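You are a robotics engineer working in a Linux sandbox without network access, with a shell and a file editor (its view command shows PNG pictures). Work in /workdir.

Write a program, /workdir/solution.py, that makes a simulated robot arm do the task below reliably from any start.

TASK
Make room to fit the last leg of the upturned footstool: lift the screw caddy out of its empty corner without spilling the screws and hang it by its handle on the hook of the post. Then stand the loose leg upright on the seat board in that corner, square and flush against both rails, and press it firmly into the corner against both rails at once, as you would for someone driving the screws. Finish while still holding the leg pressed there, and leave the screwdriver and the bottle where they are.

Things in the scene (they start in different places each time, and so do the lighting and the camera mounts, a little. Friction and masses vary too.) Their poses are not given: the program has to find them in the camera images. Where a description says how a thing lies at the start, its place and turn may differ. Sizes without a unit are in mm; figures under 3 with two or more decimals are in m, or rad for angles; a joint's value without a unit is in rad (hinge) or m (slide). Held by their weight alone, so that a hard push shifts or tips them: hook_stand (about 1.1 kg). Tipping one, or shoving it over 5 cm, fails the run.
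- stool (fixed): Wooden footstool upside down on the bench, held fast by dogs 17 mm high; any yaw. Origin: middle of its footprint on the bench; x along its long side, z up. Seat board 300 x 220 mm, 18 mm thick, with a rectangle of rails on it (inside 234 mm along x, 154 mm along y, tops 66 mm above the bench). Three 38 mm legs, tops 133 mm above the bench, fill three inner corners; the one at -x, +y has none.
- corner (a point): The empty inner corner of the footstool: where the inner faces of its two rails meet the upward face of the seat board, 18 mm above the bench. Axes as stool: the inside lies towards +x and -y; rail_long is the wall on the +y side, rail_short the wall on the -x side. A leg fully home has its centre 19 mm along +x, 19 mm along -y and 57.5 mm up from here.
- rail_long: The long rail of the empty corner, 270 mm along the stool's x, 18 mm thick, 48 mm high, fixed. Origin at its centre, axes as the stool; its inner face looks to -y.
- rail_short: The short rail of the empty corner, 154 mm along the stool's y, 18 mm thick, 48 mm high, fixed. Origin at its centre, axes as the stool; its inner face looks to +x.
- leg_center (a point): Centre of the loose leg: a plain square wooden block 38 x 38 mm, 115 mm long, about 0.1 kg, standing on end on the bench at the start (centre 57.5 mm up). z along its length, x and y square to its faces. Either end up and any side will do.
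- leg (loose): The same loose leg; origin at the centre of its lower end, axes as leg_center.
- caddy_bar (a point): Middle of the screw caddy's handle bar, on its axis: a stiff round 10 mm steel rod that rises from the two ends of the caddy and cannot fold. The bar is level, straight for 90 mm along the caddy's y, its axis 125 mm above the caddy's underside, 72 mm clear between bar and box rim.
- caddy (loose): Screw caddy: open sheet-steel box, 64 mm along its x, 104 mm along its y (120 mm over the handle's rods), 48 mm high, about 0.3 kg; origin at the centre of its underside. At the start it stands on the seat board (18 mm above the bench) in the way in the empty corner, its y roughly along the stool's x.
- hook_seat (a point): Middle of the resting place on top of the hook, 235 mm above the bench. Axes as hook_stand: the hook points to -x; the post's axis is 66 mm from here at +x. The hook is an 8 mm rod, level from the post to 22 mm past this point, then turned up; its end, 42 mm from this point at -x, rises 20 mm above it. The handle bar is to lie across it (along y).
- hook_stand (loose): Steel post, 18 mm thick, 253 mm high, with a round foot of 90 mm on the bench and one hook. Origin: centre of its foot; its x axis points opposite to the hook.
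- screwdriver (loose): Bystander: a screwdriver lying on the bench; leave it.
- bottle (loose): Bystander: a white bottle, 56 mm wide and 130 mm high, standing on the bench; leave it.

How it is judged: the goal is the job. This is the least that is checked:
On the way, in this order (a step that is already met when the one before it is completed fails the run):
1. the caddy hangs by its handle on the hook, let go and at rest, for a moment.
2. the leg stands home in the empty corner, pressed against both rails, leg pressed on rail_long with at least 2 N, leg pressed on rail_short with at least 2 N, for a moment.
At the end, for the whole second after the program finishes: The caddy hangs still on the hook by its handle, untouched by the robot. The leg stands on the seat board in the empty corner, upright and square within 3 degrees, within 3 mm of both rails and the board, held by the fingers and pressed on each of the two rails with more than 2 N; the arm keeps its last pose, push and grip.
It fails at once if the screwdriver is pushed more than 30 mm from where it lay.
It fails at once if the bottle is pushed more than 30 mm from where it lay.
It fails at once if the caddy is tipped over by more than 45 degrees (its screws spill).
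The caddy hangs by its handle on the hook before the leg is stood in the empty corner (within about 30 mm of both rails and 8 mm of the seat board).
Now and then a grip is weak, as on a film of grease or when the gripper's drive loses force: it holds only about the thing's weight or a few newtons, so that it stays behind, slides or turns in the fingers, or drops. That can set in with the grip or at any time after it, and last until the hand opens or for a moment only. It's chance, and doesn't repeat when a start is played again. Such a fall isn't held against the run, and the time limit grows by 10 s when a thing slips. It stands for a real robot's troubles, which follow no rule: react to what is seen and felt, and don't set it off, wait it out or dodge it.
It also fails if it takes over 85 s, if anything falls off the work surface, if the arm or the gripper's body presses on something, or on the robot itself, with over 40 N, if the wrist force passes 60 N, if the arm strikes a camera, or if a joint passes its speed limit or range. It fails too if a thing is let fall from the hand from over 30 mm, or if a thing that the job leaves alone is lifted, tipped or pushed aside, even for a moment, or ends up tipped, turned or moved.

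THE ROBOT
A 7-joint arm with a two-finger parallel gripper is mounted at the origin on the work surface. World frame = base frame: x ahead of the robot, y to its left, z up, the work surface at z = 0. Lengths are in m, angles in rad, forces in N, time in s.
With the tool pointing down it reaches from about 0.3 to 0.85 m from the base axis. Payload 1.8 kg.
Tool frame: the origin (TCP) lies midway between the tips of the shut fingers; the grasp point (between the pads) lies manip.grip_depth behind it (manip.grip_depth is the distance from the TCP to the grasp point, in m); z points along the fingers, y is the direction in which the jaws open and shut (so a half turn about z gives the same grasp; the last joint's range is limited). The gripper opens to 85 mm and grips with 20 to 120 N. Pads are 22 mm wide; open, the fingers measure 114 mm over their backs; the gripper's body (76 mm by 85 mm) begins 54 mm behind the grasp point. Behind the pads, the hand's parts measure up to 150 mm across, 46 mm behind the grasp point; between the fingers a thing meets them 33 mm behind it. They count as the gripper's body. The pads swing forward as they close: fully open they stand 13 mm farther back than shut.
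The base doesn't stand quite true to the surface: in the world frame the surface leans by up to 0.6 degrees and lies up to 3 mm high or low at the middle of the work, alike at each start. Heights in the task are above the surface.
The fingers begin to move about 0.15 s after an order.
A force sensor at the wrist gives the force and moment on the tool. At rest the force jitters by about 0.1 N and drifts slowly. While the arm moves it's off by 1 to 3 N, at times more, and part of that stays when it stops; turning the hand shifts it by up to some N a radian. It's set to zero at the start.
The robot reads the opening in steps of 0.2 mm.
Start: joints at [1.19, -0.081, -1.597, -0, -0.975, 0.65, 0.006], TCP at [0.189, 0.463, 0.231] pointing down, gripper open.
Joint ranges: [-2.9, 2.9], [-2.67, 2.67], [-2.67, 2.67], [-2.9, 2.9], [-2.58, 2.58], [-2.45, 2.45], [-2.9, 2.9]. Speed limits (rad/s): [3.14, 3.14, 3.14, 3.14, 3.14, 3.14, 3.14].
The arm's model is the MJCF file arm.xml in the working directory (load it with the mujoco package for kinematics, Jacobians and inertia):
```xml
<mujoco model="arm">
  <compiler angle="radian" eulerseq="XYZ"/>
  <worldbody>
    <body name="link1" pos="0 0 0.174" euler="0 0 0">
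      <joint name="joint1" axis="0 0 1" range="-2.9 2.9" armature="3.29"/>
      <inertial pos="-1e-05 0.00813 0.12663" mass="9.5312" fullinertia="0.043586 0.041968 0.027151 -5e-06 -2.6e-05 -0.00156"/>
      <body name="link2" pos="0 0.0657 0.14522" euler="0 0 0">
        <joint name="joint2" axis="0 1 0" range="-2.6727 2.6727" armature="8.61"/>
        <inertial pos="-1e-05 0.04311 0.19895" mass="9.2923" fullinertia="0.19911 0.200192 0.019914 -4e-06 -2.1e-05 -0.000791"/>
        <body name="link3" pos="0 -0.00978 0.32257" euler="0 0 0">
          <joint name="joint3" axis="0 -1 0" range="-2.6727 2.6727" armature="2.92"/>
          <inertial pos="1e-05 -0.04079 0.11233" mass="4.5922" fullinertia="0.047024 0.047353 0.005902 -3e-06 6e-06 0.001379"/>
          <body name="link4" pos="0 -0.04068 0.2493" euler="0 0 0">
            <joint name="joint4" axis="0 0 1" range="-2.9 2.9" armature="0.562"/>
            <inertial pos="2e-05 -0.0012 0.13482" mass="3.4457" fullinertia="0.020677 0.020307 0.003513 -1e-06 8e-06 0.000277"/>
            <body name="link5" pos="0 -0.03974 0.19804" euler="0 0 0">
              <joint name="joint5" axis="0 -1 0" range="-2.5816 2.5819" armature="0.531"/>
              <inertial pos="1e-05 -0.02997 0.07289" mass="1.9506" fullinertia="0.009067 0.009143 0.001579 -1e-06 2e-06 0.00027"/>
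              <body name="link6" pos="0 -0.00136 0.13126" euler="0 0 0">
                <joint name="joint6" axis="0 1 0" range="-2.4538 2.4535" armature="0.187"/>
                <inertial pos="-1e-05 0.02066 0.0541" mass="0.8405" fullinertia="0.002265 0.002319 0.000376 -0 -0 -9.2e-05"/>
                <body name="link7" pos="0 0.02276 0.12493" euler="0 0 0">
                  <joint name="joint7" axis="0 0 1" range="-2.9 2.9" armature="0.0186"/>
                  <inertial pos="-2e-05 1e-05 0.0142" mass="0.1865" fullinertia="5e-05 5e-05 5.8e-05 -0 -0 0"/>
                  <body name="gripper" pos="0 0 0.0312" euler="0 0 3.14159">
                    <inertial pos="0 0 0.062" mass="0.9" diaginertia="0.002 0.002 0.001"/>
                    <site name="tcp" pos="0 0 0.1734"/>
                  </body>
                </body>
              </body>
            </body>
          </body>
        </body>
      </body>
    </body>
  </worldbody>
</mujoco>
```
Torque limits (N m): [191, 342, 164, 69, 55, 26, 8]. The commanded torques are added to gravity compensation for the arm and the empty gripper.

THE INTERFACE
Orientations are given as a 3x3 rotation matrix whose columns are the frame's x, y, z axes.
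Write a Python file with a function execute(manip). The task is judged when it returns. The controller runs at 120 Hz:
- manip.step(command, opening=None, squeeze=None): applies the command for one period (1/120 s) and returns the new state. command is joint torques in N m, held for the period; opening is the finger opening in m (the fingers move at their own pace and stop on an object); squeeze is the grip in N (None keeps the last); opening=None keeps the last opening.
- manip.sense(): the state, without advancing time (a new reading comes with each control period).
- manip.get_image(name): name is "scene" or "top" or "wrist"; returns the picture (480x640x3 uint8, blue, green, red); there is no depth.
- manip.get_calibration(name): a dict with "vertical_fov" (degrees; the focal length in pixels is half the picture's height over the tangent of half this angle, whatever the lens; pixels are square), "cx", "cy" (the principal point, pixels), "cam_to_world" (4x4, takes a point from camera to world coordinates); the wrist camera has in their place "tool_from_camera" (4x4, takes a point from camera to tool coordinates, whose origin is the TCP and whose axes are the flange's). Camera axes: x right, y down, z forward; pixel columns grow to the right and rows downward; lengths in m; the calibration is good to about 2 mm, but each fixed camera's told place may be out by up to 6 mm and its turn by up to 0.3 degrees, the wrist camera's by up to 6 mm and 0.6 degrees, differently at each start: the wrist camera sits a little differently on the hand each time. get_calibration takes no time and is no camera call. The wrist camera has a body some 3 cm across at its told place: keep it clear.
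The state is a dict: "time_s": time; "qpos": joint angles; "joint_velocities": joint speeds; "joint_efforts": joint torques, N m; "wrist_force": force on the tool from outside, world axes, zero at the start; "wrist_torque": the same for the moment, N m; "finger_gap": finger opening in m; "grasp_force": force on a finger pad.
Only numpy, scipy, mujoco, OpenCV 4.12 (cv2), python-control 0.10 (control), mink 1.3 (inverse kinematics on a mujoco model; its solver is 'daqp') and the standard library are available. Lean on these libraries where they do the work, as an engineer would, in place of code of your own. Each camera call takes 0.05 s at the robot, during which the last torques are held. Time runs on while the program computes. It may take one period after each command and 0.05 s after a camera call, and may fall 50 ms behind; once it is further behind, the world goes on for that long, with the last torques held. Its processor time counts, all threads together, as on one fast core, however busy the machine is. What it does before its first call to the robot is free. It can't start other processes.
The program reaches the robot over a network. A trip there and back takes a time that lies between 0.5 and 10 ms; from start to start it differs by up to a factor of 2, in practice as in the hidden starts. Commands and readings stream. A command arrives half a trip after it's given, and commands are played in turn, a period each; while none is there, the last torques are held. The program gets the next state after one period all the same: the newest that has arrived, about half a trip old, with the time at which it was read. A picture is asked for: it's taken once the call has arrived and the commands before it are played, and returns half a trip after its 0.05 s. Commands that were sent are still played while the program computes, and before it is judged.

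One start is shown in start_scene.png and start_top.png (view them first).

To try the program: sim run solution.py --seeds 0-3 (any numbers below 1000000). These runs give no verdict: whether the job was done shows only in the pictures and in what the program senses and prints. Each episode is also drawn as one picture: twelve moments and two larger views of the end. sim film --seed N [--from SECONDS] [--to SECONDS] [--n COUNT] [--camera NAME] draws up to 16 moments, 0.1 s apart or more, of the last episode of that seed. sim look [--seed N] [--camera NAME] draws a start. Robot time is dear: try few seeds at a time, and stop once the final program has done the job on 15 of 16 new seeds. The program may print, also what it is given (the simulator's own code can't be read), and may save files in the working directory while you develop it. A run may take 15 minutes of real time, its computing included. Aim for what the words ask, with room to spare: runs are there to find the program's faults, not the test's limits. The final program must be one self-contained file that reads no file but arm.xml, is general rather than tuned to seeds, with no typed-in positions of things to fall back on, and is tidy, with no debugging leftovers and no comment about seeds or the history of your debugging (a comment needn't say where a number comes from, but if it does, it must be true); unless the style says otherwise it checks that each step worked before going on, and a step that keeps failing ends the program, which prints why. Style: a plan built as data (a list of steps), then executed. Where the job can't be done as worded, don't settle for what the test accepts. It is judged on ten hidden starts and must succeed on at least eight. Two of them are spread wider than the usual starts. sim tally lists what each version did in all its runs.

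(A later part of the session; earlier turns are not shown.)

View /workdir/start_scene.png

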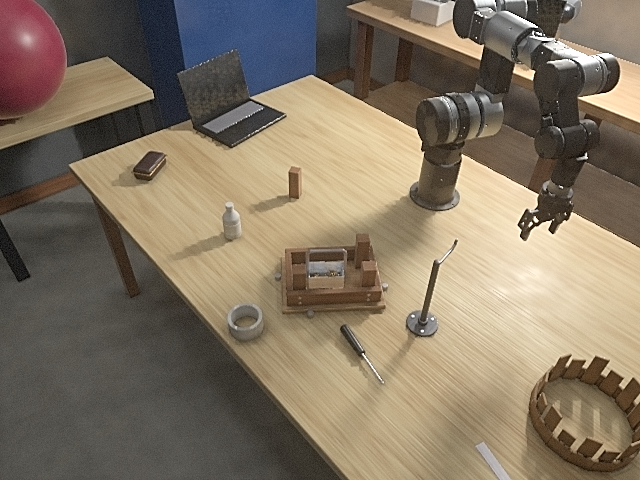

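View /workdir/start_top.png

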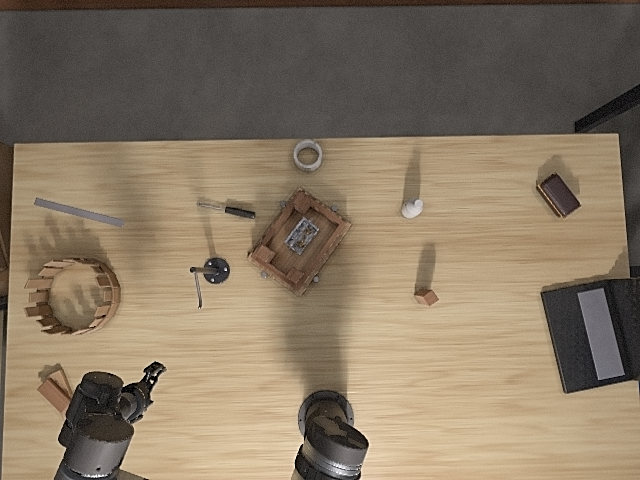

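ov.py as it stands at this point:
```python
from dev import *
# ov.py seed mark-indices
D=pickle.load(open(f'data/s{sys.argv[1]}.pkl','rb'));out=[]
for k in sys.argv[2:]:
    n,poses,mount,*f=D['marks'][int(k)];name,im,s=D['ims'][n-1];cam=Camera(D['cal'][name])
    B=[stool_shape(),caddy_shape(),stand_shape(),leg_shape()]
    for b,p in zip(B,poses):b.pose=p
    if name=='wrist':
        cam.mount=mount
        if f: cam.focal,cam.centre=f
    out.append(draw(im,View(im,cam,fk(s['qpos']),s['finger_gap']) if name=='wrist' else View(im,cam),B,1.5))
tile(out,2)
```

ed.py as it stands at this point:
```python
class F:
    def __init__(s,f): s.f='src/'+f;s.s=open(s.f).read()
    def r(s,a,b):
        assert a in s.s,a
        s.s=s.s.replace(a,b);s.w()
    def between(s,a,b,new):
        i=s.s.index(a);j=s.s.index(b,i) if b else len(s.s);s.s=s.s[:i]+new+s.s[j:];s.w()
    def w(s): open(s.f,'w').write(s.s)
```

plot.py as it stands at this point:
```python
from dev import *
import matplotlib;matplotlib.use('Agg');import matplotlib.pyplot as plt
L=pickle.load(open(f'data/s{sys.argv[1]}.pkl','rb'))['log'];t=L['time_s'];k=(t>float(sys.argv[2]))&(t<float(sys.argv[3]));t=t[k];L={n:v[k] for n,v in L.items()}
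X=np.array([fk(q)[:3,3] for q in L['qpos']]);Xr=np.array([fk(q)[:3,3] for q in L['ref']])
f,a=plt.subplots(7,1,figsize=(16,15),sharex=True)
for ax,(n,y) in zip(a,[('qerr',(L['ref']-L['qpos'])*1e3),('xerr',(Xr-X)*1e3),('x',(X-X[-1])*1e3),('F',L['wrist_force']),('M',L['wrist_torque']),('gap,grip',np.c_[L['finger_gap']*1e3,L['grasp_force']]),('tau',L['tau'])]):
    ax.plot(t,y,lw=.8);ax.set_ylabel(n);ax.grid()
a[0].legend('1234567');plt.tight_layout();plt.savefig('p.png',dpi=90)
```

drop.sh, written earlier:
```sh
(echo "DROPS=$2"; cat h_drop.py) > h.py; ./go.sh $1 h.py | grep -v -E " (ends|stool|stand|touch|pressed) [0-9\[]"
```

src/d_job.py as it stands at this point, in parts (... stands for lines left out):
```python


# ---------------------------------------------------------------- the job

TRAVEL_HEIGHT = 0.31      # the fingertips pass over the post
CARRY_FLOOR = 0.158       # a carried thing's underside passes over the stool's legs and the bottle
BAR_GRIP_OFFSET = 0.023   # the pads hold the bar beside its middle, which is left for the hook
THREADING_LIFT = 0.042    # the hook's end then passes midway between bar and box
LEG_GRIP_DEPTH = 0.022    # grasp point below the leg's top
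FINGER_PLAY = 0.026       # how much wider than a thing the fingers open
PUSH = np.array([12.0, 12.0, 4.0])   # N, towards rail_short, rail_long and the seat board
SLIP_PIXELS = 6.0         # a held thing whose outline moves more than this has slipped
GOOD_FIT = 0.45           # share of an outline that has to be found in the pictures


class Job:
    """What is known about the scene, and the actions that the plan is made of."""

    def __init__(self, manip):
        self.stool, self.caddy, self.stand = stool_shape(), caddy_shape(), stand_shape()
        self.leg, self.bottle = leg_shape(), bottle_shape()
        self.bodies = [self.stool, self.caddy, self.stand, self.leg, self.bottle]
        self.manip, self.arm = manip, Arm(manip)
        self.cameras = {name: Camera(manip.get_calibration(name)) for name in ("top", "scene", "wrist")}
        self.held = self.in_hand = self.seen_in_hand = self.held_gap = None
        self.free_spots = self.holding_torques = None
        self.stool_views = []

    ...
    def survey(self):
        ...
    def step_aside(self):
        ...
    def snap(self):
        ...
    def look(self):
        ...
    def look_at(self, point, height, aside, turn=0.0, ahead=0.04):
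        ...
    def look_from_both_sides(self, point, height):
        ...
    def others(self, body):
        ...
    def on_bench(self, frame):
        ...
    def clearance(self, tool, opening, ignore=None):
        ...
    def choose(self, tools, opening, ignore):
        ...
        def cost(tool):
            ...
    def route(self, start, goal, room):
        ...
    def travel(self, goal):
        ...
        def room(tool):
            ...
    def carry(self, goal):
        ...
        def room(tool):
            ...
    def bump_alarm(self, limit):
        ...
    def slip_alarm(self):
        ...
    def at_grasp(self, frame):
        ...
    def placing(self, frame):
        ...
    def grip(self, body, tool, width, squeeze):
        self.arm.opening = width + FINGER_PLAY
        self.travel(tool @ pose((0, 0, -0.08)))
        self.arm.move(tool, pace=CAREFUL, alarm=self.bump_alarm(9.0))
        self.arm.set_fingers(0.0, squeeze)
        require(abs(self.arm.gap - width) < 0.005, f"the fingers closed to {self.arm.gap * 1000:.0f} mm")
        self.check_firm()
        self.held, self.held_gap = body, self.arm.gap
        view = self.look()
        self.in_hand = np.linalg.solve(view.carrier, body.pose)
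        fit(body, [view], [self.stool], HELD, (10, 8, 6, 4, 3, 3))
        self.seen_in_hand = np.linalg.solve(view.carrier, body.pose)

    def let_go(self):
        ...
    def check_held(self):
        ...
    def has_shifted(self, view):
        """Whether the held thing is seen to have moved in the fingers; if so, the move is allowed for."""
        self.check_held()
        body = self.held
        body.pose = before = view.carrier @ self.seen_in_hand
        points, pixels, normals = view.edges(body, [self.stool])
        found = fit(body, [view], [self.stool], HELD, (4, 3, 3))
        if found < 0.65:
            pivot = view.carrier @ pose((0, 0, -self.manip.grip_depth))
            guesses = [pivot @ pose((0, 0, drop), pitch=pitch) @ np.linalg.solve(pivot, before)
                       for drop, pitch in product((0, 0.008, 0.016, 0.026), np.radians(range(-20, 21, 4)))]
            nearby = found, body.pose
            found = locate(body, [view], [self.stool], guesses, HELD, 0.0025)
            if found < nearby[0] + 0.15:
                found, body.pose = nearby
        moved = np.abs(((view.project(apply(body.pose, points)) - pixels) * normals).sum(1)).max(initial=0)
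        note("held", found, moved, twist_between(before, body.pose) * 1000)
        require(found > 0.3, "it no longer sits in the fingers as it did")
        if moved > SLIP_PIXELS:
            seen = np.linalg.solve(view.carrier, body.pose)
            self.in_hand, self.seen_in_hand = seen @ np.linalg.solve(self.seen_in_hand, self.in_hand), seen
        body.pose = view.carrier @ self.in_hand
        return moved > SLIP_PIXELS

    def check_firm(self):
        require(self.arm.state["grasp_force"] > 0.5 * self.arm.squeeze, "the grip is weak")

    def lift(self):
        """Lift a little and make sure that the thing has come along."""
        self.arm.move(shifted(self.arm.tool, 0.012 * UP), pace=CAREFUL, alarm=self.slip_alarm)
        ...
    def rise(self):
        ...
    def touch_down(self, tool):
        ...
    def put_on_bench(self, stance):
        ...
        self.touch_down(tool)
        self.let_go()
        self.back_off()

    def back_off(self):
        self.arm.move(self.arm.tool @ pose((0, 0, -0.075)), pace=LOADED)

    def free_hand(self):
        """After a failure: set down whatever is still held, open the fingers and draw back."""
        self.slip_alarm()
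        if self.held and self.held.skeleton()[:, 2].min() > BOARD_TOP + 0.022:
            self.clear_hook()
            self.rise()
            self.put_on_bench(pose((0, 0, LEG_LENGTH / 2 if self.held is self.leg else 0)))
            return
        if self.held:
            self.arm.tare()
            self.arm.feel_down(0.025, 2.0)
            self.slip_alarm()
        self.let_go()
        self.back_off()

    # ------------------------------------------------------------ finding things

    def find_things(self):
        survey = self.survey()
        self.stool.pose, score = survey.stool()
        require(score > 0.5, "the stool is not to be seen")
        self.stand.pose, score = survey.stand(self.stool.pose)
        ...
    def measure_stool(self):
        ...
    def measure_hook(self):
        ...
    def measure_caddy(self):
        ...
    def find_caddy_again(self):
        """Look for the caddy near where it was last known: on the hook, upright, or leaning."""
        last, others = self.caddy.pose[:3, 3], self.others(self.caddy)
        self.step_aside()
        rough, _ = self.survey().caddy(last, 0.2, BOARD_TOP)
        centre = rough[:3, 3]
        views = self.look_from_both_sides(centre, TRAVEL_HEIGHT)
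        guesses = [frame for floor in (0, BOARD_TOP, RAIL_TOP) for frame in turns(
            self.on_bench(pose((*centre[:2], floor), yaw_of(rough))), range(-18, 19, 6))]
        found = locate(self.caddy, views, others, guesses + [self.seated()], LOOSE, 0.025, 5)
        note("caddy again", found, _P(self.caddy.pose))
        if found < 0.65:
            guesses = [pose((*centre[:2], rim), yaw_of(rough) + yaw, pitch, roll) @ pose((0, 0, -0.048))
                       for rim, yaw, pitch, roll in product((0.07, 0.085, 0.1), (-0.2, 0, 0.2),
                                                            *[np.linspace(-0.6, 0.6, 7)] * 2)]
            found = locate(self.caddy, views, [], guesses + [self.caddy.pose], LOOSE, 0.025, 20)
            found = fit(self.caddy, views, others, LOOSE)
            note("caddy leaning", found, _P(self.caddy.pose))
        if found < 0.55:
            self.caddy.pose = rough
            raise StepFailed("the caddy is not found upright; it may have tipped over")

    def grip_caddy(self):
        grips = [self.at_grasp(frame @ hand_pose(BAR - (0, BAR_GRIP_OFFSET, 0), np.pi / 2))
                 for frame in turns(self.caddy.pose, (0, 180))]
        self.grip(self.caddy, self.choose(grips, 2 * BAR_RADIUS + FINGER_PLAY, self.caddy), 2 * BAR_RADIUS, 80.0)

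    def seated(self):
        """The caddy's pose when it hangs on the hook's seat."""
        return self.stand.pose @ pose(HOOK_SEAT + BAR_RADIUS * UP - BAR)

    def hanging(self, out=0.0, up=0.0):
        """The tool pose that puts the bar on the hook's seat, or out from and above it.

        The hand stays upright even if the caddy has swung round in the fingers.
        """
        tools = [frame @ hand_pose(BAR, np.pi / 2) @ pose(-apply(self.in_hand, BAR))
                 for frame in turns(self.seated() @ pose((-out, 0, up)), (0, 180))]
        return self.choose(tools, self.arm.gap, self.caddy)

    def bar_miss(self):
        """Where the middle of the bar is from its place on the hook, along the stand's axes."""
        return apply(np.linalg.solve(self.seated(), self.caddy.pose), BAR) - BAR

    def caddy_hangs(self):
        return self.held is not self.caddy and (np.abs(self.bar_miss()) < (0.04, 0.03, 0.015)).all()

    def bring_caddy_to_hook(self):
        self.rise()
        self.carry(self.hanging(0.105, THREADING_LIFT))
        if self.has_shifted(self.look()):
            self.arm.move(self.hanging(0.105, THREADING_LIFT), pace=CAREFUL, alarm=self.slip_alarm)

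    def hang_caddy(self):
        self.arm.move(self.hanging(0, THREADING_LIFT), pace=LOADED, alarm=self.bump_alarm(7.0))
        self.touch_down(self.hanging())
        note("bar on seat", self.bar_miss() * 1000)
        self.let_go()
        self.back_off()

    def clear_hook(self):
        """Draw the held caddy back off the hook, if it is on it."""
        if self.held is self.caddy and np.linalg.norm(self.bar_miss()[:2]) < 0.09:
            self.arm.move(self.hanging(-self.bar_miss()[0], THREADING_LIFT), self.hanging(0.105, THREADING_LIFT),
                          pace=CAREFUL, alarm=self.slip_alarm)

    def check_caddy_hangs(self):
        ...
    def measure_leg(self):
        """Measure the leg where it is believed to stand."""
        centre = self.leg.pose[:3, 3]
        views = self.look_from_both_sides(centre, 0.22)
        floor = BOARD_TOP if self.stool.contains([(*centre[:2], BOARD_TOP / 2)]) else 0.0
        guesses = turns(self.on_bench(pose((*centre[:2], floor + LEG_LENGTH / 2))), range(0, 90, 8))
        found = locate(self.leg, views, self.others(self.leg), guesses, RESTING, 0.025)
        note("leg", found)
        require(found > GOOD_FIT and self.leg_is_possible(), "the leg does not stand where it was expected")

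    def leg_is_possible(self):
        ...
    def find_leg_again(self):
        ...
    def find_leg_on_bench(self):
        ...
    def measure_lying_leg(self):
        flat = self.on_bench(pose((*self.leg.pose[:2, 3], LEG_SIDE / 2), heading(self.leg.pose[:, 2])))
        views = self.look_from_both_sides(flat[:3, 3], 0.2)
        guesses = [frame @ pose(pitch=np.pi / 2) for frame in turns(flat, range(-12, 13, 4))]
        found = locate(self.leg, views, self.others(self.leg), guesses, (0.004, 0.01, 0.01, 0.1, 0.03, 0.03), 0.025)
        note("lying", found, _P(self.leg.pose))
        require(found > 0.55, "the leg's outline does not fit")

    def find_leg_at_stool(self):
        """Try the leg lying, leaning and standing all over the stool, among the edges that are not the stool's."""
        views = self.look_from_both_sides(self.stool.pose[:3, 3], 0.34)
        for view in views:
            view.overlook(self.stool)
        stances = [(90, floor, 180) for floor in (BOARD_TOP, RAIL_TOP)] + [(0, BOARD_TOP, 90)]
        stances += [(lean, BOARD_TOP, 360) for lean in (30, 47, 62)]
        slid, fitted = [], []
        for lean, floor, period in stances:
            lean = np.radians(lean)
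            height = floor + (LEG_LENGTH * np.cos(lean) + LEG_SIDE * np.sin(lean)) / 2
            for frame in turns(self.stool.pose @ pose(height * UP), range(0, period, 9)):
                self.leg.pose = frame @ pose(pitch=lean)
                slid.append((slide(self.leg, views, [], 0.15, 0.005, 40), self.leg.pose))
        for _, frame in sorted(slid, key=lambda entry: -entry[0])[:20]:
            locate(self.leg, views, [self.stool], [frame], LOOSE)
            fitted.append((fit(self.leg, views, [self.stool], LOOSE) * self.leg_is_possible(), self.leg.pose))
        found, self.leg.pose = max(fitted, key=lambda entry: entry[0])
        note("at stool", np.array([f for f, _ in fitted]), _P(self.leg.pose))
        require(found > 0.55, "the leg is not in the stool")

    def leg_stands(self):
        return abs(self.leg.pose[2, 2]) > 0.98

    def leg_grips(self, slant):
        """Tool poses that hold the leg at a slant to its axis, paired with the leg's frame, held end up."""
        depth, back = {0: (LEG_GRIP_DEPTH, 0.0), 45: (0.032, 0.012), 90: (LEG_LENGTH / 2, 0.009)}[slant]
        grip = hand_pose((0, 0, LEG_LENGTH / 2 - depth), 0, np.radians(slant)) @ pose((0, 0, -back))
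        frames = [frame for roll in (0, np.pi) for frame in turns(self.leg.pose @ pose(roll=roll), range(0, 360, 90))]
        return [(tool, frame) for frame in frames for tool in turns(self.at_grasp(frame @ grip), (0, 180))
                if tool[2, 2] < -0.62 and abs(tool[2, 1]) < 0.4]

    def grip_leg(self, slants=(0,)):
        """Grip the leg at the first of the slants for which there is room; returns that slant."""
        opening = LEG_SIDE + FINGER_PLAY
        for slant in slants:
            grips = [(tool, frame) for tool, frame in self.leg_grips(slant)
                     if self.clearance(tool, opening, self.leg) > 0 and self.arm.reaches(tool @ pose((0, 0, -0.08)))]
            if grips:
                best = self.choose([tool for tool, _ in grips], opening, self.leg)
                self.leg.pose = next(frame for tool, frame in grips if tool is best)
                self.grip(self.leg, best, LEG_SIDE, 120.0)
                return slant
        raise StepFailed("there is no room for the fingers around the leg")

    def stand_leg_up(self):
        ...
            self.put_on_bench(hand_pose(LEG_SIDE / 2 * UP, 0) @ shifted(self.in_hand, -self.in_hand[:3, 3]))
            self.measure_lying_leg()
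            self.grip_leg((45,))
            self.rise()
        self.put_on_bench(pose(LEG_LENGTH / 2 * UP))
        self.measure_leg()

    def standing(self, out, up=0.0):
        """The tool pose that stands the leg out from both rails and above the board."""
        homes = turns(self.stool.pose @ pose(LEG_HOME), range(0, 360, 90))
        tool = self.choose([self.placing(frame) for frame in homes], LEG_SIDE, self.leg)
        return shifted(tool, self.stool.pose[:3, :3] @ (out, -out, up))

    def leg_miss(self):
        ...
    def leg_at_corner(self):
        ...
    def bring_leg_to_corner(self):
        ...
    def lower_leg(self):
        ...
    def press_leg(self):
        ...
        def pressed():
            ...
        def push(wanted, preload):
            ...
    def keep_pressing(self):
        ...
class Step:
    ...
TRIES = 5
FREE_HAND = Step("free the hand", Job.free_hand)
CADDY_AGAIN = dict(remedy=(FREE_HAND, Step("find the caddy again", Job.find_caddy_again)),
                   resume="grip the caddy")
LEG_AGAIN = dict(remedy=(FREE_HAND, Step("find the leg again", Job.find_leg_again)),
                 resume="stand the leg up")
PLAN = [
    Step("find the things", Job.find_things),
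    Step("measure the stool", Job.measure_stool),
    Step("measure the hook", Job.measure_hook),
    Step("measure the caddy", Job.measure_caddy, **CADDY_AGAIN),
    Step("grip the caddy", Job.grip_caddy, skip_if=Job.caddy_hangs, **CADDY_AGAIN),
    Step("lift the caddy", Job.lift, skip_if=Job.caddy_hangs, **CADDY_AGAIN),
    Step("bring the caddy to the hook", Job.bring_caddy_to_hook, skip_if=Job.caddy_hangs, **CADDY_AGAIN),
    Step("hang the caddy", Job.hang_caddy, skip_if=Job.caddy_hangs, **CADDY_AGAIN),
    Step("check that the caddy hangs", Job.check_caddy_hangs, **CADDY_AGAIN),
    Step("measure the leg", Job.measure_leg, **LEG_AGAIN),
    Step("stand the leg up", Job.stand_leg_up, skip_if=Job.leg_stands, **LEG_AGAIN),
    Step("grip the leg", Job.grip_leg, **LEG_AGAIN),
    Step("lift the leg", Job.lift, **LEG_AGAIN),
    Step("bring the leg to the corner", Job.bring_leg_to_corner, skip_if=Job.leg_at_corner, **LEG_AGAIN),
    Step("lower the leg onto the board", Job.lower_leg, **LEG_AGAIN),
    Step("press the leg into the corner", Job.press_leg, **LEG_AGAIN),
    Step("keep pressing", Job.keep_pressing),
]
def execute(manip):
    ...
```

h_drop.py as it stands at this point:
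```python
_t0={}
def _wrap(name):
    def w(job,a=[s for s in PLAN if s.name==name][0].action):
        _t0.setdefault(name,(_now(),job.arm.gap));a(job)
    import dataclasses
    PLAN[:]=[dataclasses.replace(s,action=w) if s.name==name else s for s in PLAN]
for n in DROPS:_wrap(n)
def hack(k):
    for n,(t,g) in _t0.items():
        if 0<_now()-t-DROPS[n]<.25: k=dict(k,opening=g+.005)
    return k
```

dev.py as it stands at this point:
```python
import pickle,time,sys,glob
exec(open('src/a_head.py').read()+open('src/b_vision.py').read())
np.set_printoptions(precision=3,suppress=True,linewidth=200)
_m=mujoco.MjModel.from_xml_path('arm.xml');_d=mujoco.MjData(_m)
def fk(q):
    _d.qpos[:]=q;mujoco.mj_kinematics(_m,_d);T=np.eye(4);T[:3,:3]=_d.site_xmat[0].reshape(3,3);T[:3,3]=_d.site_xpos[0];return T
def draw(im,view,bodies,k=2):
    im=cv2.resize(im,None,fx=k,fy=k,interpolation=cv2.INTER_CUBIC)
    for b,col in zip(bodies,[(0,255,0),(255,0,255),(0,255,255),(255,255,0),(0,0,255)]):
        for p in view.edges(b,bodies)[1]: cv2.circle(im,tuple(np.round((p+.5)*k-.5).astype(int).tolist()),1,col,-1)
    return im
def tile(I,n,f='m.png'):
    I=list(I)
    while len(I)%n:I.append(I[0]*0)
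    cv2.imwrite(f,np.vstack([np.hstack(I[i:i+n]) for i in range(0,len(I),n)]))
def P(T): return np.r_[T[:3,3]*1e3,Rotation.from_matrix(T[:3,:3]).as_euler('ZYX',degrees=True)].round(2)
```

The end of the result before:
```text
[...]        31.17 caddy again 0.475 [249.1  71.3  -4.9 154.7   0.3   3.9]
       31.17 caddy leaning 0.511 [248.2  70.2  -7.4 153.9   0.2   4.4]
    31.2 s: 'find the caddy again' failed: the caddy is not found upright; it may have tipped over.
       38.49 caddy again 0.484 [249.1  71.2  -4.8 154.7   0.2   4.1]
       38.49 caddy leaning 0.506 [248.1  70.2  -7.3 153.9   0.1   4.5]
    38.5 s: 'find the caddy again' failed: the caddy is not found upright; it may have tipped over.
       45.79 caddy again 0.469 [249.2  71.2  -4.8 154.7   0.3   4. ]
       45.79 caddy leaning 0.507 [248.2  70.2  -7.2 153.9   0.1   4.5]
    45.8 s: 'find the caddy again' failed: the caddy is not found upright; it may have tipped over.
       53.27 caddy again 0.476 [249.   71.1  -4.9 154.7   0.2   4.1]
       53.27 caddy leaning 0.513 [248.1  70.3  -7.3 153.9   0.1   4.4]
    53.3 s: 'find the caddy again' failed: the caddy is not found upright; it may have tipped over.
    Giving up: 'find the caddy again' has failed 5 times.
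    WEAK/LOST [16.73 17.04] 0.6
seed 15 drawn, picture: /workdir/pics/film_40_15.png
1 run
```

```bash
cd /workdir; python ov.py 15 5 6; sim film --seed 15 --from 16.5 --to 17.6 --n 6; python -c "
import cv2,numpy as np,glob,os
a=cv2.imread('m.png');b=cv2.imread(max(glob.glob('pics/part_*_15.png'),key=os.path.getmtime))
b=cv2.resize(b,(a.shape[1],b.shape[0]*a.shape[1]//b.shape[1]));cv2.imwrite('m.png',np.vstack([a,b]))"
```

View /workdir/m.png

```text
picture: /workdir/pics/part_9_15.png
```

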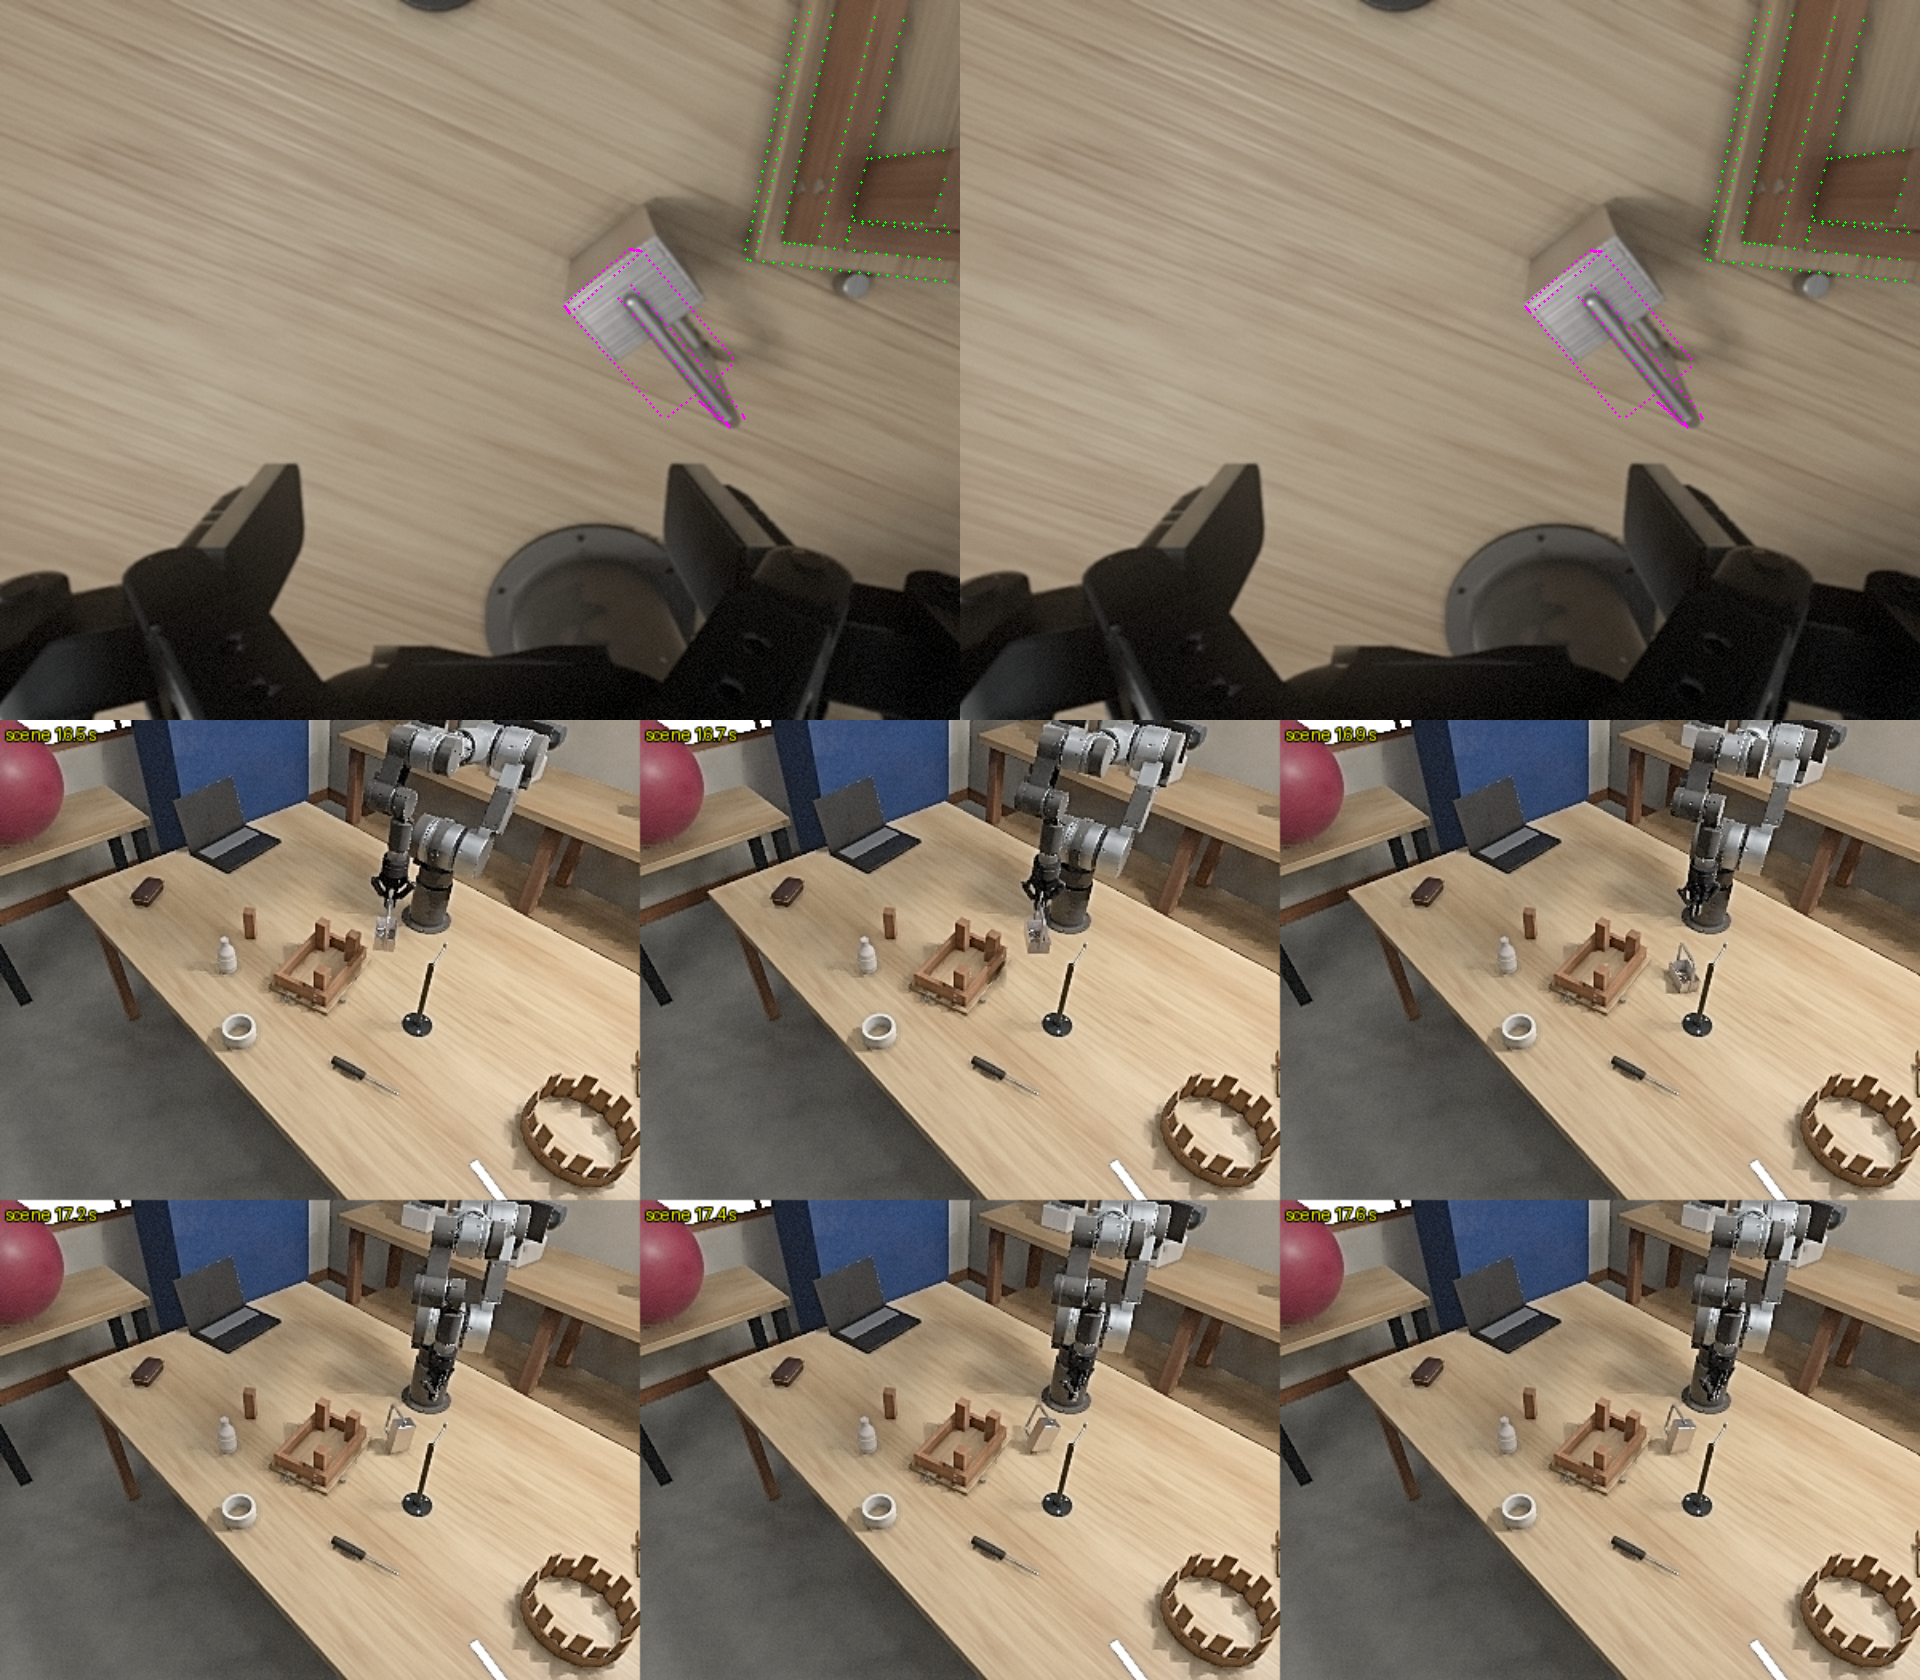

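```bash
cd /workdir; python - <<'E'
from ed import F
f=F('d_job.py')
f.r("THREADING_LIFT = 0.042","BAR_GRIP_DEPTH = 0.006    # grasp point below the bar\nTHREADING_LIFT = 0.042")
f.r("(0, BAR_GRIP_OFFSET, 0)","(0, BAR_GRIP_OFFSET, BAR_GRIP_DEPTH)")
f.r("if found < 0.55:\n            self.caddy","if found < 0.58:\n            self.caddy")
f.r('''above it.

        The hand stays upright even if the caddy has swung round in the fingers.
        """''','''above it."""''')
f.r("hand_pose(BAR, np.pi / 2) @","hand_pose(BAR, np.pi / 2, self.hand_pitch) @")
f.r("        self.stool_views = []\n","        self.stool_views, self.hand_pitch = [], 0.0\n")
f.between("    def bring_caddy_to_hook","    def hang_caddy",'''    def bring_caddy_to_hook(self):
        self.hand_pitch = 0.0
        self.rise()
        self.carry(self.hanging(THREADING_RUN, THREADING_LIFT))
        if self.has_shifted(self.look()):
            # If it has turned in the fingers and is held fast again, tilting the hand levels it.
            if self.is_firm():
                self.hand_pitch = np.clip(np.arcsin(-self.in_hand[0, 2]), -0.3, 0.3)
            self.arm.move(self.hanging(THREADING_RUN, THREADING_LIFT), pace=CAREFUL, alarm=self.slip_alarm)
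            self.has_shifted(self.look())
            note("levelled", self.hand_pitch, _P(self.caddy.pose), apply(self.in_hand, BAR) * 1000)
            require(apply(self.in_hand, BAR)[0] > 0.017, "the fingers leave no room for the hook")

''')
f.r("0.105, THREADING_LIFT","THREADING_RUN, THREADING_LIFT")
f.r("LEG_GRIP_DEPTH = 0.022","THREADING_RUN = 0.105     # from the seat to where the caddy is clear of the hook's end\nLEG_GRIP_DEPTH = 0.022")
s=open('h_drop.py').read()
s=s.replace("        if 0<_now()-t-DROPS[n]<.25: k=dict(k,opening=g+.005)","        d=DROPS[n];d=d if type(d)==tuple else (d,.25,g+.005)\n        if 0<_now()-t-d[0]<d[1] and k['opening']==0: k=dict(k,opening=d[2])")
open('h_drop.py','w').write(s)
E
./drop.sh 16 "{'bring the caddy to the hook':(1.0,.25,.0098),'bring the leg to the corner':1.75}"; python plot.py 16 12 99
```

```text
seed 16: ran (18.96 s, 1.04 s of it while the program computed)
  peaks : {'wrist_N': 4.14, 'joint_speed': 0.74}
  printed:
       10.18 caddy 0.675
       14.64 held 0.814 1.39 [-0.03  0.75 -0.36  2.81 -0.   -0.37]
       17.54 held 0.757 36.573 [ -0.19  26.44  -2.75 201.5    0.35   2.45]
    Traceback (most recent call last):
      File "/workdir/trial.py", line 1425, in execute
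        try: _ex(_M(manip))
             ~~~^^^^^^^^^^^
      File "/workdir/trial.py", line 1383, in execute
        step.action(job)
        ~~~~~~~~~~~^^^^^
      File "/workdir/trial.py", line 1440, in w
        _t0.setdefault(name,(_now(),job.arm.gap));a(job)
                                                  ~^^^^^
      File "/workdir/trial.py", line 1127, in bring_caddy_to_hook
        if self.is_firm():
           ^^^^^^^^^^^^
    AttributeError: 'Job' object has no attribute 'is_firm'

    WEAK/LOST [15.82 16.07] 5.3
seed 16 drawn, picture: /workdir/pics/film_41_16.png
1 run
```

```bash
cd /workdir; python - <<'E'
from ed import F
f=F('d_job.py')
if 'def is_firm' not in f.s:
  f.between("    def check_firm","    def lift(",'''    def is_firm(self):
        return self.arm.state["grasp_force"] > 0.5 * self.arm.squeeze

    def check_firm(self):
        require(self.is_firm(), "the grip is weak")

''')
E
./drop.sh 16 "{'bring the caddy to the hook':(1.0,.25,.0098),'bring the leg to the corner':1.75}"; python plot.py 16 12 99
```

```text
seed 16: ran (93.43 s, 15.58 s of it while the program computed)
  peaks : {'wrist_N': 6.75, 'joint_speed': 0.74}
  printed:
       10.14 caddy 0.667
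       14.61 held 0.787 4.31 [ -0.55   0.21 -12.79  -1.75   4.5    2.45]
    14.6 s: 'lift the caddy' failed: the grip is weak.
       24.88 caddy again 0.762 [603.2 -80.1  18.6  40.4  -0.    0.7]
       28.78 held 0.83 0.992 [ 0.02  0.56 -0.26  2.56 -0.09 -0.33]
       31.69 held 0.751 35.813 [  0.95  26.15  -2.41 202.   -10.18   1.12]
       32.76 held 0.764 0.779 [ 0.02 -0.07 -1.02 -5.57  0.71  0.02]
       32.76 levelled -0.203 [337.7 180.5 158.5  22.6  -0.6   0.4] [ 21.79   0.25 -19.11]
       35.57 bar on seat [-0.29  0.26  1.98]
       37.05 hangs 0.85 [ 0.86 -0.88 -0.09] [0.1 0.8]
       40.08 leg 0.92
       43.81 held 0.875 0.26 [-0.1  -0.03 -0.39 -0.05 -1.47  2.58]
    46.3 s: 'bring the leg to the corner' failed: it slipped out of the fingers.
    52.4 s: 'stand the leg up' failed: there is no room for the fingers around the leg.
    61.6 s: 'stand the leg up' failed: there is no room for the fingers around the leg.
    70.8 s: 'stand the leg up' failed: there is no room for the fingers around the leg.
    79.8 s: 'stand the leg up' failed: there is no room for the fingers around the leg.
    89.1 s: 'stand the leg up' failed: there is no room for the fingers around the leg.
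    Giving up: 'stand the leg up' has failed 5 times.
    WEAK/LOST [13.93 18.11 29.97 30.22 45.74 46.05] 9.3
seed 16 drawn, picture: /workdir/pics/film_42_16.png
1 run
```

```bash
cd /workdir; grep -E "bench|at stool" out.txt | head -3; python - <<'E'
import pickle
D=pickle.load(open('data/s16.pkl','rb'));print([m[0] for m in D['marks']])
E
python ov.py 16 4 -1; python plot.py 16 13 20
```

View /workdir/m.png

View /workdir/p.png

```text
       52.43 at stool [0.46 0.   0.   0.   0.54 0.41 0.   0.   0.49 0.   0.84 0.84 0.   0.34 0.55 0.35 0.47 0.   0.49 0.  ] [597.8 -35.2  65.8  37.1  55.8 -28. ]
       61.62 at stool [0.55 0.   0.   0.   0.45 0.   0.   0.   0.   0.81 0.47 0.84 0.   0.34 0.57 0.43 0.41 0.   0.   0.  ] [597.8 -35.1  65.5  36.9  56.1 -28.4]
       70.76 at stool [0.55 0.   0.   0.   0.43 0.   0.   0.   0.47 0.84 0.   0.83 0.   0.51 0.58 0.42 0.33 0.   0.   0.  ] [597.9 -35.2  65.9  36.9  55.7 -28.2]
[5, 5, 8, 8, 10, 14, 16, 17, 18, 18, 18, 19, 21, 23, 27, 31, 35, 39, 43]
```

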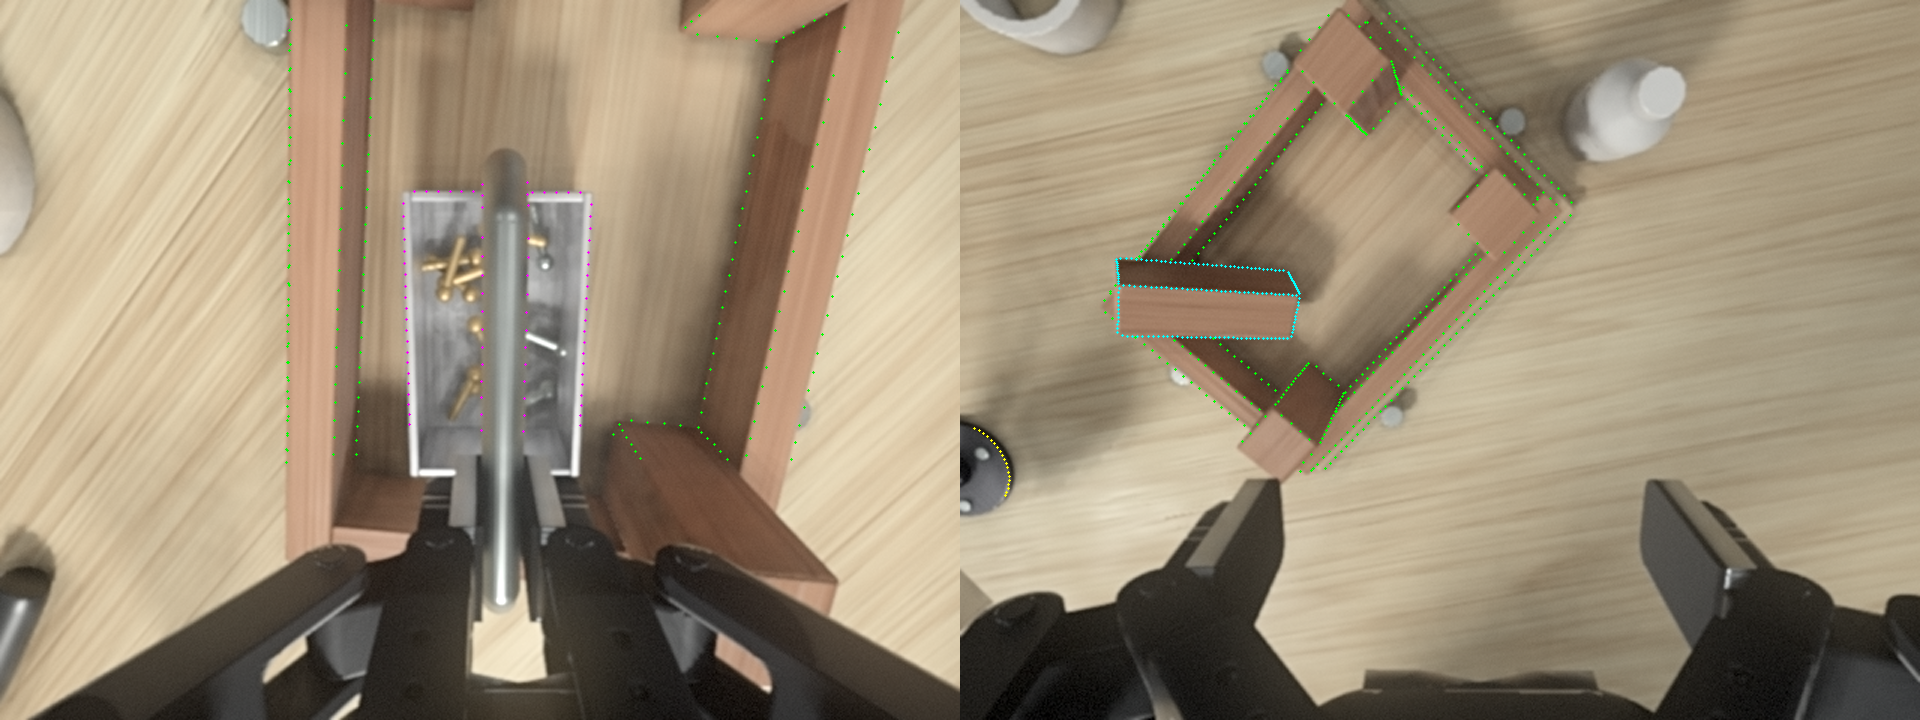

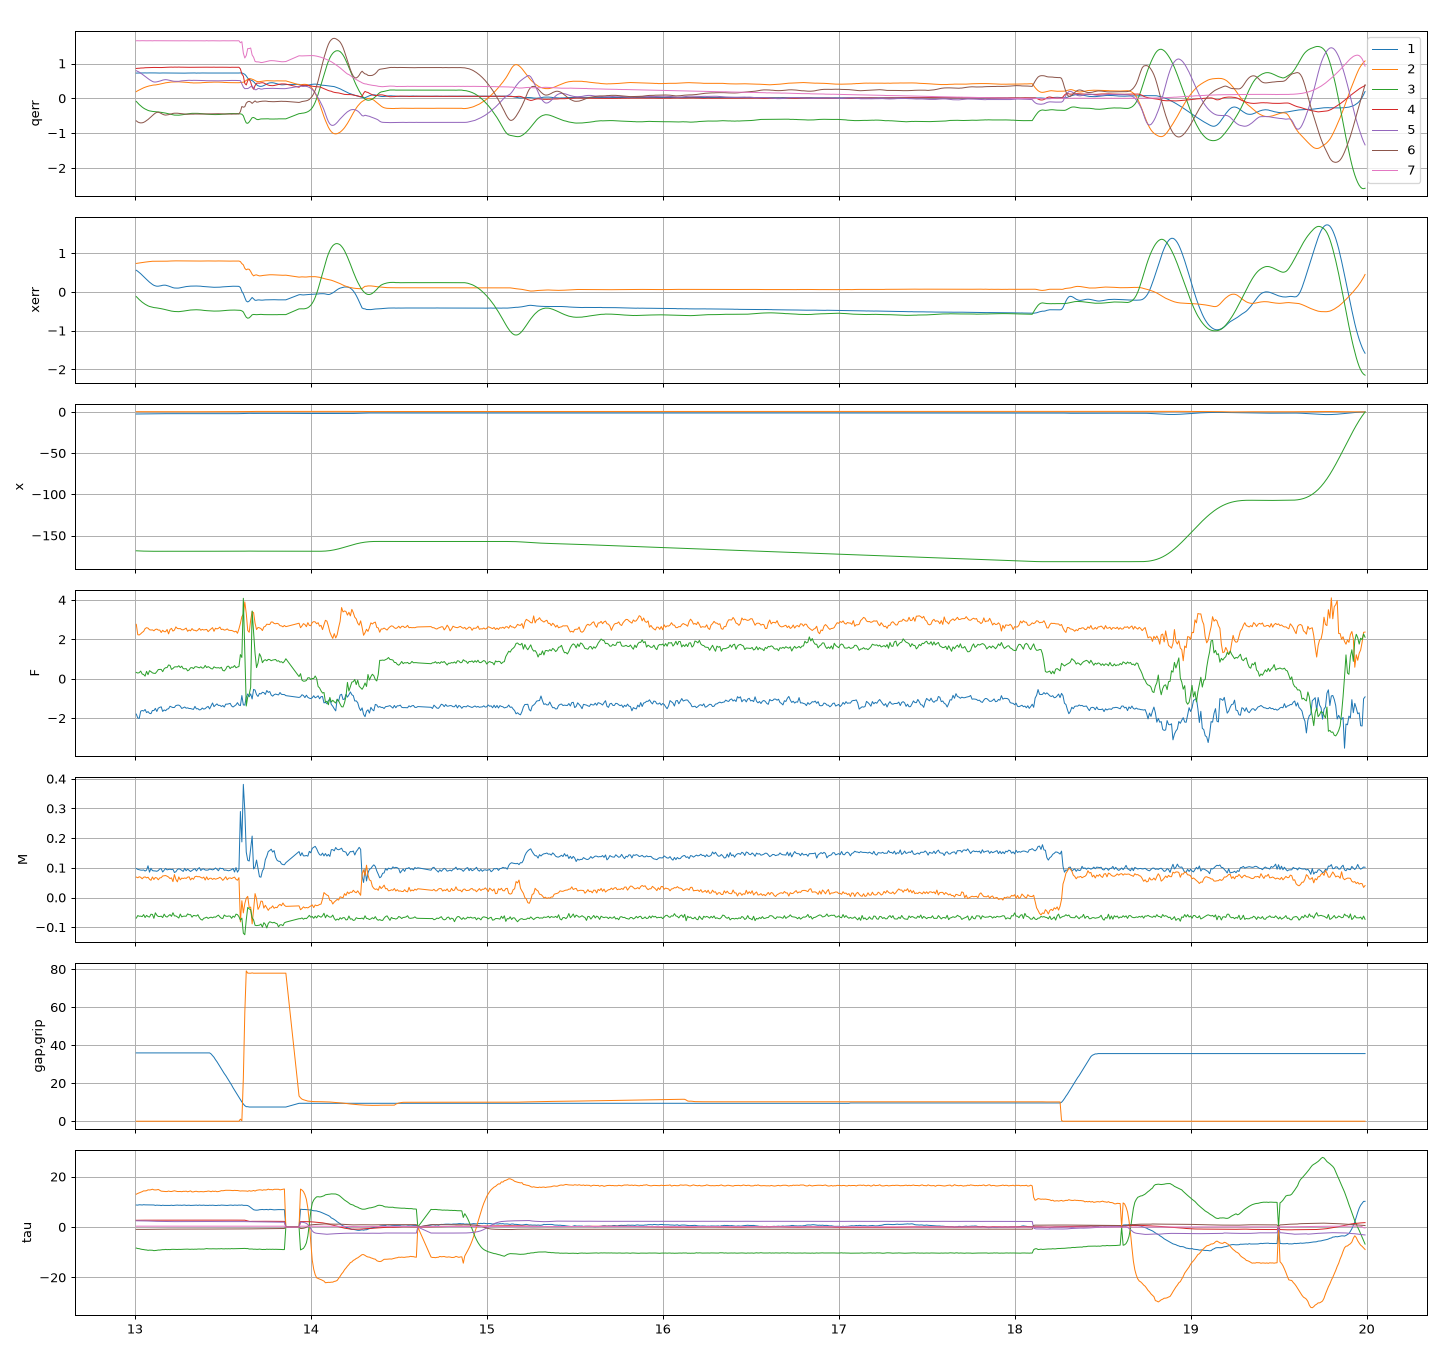

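```bash
cd /workdir; python - <<'E'
from ed import F
f=F('d_job.py')
f.r("        if moved > SLIP_PIXELS:\n","        slipped = moved > SLIP_PIXELS or abs(body.pose[2, 3] - before[2, 3]) > SLIP_DEPTH\n        if slipped:\n")
f.r("return moved > SLIP_PIXELS","return slipped")
f.r("SLIP_PIXELS = 6.0         # a held thing whose outline moves more than this has slipped","SLIP_PIXELS = 6.0         # a held thing has slipped if its outline moves by more than this,\nSLIP_DEPTH = 0.007        # or its height in the fingers by more than this")
f.between("    def free_hand","    # ------------------------------------------------------------ finding",'''    def floor_under(self, body):
        return BOARD_TOP if self.stool.contains([(*body.pose[:2, 3], BOARD_TOP / 2)]) else 0.0

    def free_hand(self):
        """After a failure: set down whatever is still held, open the fingers and draw back."""
        self.slip_alarm()
        if self.held:
            height = self.held.skeleton()[:, 2].min() - self.floor_under(self.held)
            if height > 0.025:
                self.clear_hook()
                self.rise()
                self.put_on_bench(self.leg_stance() if self.held is self.leg else pose())
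                return
            self.arm.tare()
            self.arm.feel_down(height + 0.006, 2.0)
            self.slip_alarm()
        self.let_go()
        self.back_off()

''')
f.r('''        floor = BOARD_TOP if self.stool.contains([(*centre[:2], BOARD_TOP / 2)]) else 0.0
        guesses = turns(self.on_bench(pose((*centre[:2], floor + LEG_LENGTH / 2))), range(0, 90, 8))
        found = locate(self.leg, views, self.others(self.leg), guesses, RESTING, 0.025)
''','''        upright = self.on_bench(pose((*centre[:2], self.floor_under(self.leg) + LEG_LENGTH / 2)))
        found = locate(self.leg, views, self.others(self.leg), turns(upright, range(0, 90, 8)), RESTING, 0.025)
''')
f.r("require(found > GOOD_FIT and self.leg_is_possible()","require(found > SURE_FIT and self.leg_is_possible()")
f.r("found < 0.58","found < SURE_FIT");f.r("found > 0.55","found > SURE_FIT")
f.r("# share of an outline that has to be found in the pictures\n","# share of an outline that has to be found in the pictures,\nSURE_FIT = 0.6            # and the same for a thing that may have fallen\n")
f.between("    def leg_grips(","    def standing(",'''    def leg_grips(self, slant, depth, back):
        """The tool poses from above for one kind of grip, each with the leg's frame turned held end up."""
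        grip = hand_pose((0, 0, LEG_LENGTH / 2 - depth), 0, np.radians(slant)) @ pose((0, 0, -back))
        frames = [frame for roll in (0, np.pi) for frame in turns(self.leg.pose @ pose(roll=roll), range(0, 360, 90))]
        return [(tool, frame) for frame in frames for tool in turns(self.at_grasp(frame @ grip), (0, 180))
                if tool[2, 2] < -0.62]

    def grip_leg(self):
        """Take the leg with the first kind of grip for which there is room."""
        opening = LEG_SIDE + FINGER_PLAY
        for kind in LEG_GRIPS[:1] if self.leg_stands() else LEG_GRIPS:
            grips = [(tool, frame) for tool, frame in self.leg_grips(*kind)
                     if self.clearance(tool, opening, self.leg) > 0
                     and self.arm.reaches(tool) and self.arm.reaches(tool @ pose((0, 0, -APPROACH)))]
            if grips:
                best = self.choose([tool for tool, _ in grips], opening, self.leg)
                self.leg.pose = next(frame for tool, frame in grips if tool is best)
                return self.grip(self.leg, best, LEG_SIDE, 120.0)
        raise StepFailed("there is no room for the fingers around the leg")

    def leg_stance(self):
        """How the held leg can be put down: on end, or on its side if it is held crosswise."""
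        if self.in_hand[2, 2] < -0.4:
            return pose(LEG_LENGTH / 2 * UP)
        sides = turns(pose(LEG_SIDE / 2 * UP, pitch=np.pi / 2), range(0, 360, 90))
        return min(sides, key=lambda frame: self.placing(frame)[2, 2])

    def stand_leg_up(self):
        """Stand a fallen leg on the bench; from a tight place it is first laid out in the open."""
        for _ in range(2):
            self.grip_leg()
            self.rise()
            self.put_on_bench(self.leg_stance())
            if self.leg_stands():
                return self.measure_leg()
            self.measure_lying_leg()
        raise StepFailed("the leg still lies on its side")

''')
f.r("pose((0, 0, -0.08))","pose((0, 0, -APPROACH))");f.r("pose((0, 0, -0.075))","pose((0, 0, -APPROACH))")
f.r("LEG_GRIP_DEPTH = 0.022    # grasp point below the leg's top\n","APPROACH = 0.08           # straight way in to a grip, and out of it\n")
f.r("\n\nclass Job:",'''
# Ways to hold the leg, best first: the hand's slant to its axis in degrees, the distance from its
# end to where the hand's axis crosses its own, and how far short of there the grasp point stays.
LEG_GRIPS = [(0, 0.022, 0.0), (25, 0.016, 0.0), (45, 0.032, 0.012), (45, 0.018, 0.012), (55, 0.014, 0.02),
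             (90, 0.057, 0.009), (90, 0.035, 0.018), (90, 0.012, 0.018)]


class Job:''')
E
cat > t9.py <<'E'
import pickle,time
exec(''.join(open('src/'+f).read() for f in('a_head.py','b_vision.py','c_arm.py','d_job.py')))
D=pickle.load(open('data/s16.pkl','rb'));rng=np.random.default_rng(0)
class M:
    grip_depth=.0187
    def sense(s): return dict(D['ims'][-1][2])
    def get_calibration(s,n): return D['cal'][n]
J=Job(M());ps=D['marks'][-1][1]
for b,p in zip(J.bodies,ps):b.pose=p
J.free_spots=Survey(*[View(i,Camera(D['cal'][n])) for n,i,s in D['ims'][:2]]).free_spots()
T=[0]
def move(*w,pace=BRISK,alarm=lambda:None):
    s=J.arm.trajectory(w,pace);J.arm.target=J.arm.state['qpos']=s(s.x[-1]);T[0]+=s.x[-1];J.slip_alarm()
J.arm.move=move;J.touch_down=lambda t:move(t)
def grip(b,t,w,sq):
    J.arm.opening=J.arm.state['finger_gap']=.064;J.travel(t@pose((0,0,-.08)));move(t);J.held=b;J.held_gap=0;J.in_hand=np.linalg.solve(t,b.pose)
J.grip=grip;J.let_go=lambda:setattr(J,'held',None)
xml='<mujoco><worldbody><geom type="plane" size="1 1 1"/>'+''.join('<geom type="box" pos="%f %f %f" size="%f %f %f" friction=".5"/>'%(*np.mean(b,0),*np.diff(b,axis=0)[0]/2) for b in J.stool.boxes)+'<body><freejoint/><geom type="box" size=".019 .019 .0575" friction=".5"/></body></worldbody></mujoco>'
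m=mujoco.MjModel.from_xml_string(xml);res=Counter();q0=J.arm.target
for i in range(70):
    d=mujoco.MjData(m);d.qpos[:3]=[rng.uniform(-.2,.1),rng.uniform(-.1,.16),.216];a=rng.uniform(0,3);d.qpos[3:]=[np.cos(a),0,0,np.sin(a)];d.qvel[:2]=rng.normal(0,.2,2);mujoco.mj_step(m,d,1200)
    L=np.eye(4);L[:3,:3]=d.xmat[1].reshape(3,3);L[:3,3]=d.xpos[1];J.leg.pose=ps[0]@L if i else ps[3];J.held=None;J.arm.target=J.arm.state['qpos']=q0;T[0]=0
    where='stool' if J.floor_under(J.leg) else 'bench';st='grip'
    try:
        J.grip_leg();r=round(np.degrees(np.arccos(-J.in_hand[2,2].clip(-1,1))));st='put';J.rise();J.put_on_bench(J.leg_stance());st='after';J.travel(hand_pose((*J.leg.pose[:2,3],.22),0))
    except StepFailed as e:r=st+' '+str(e)
    res[where,r]+=1
    if i==0:print(r,T)
print(*res.items(),sep='\n')
E
python t9.py
```

```text
45 [np.float64(9.00256658958325)]
(('stool', 45), 1)
(('stool', 90), 7)
(('bench', 0), 23)
(('stool', 0), 20)
(('stool', 25), 1)
(('bench', 'grip there is no room for the fingers around the leg'), 1)
(('bench', 45), 3)
(('bench', 'put the move is out of reach'), 1)
(('stool', 'grip there is no room for the fingers around the leg'), 5)
(('bench', 90), 7)
(('stool', 55), 1)
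```

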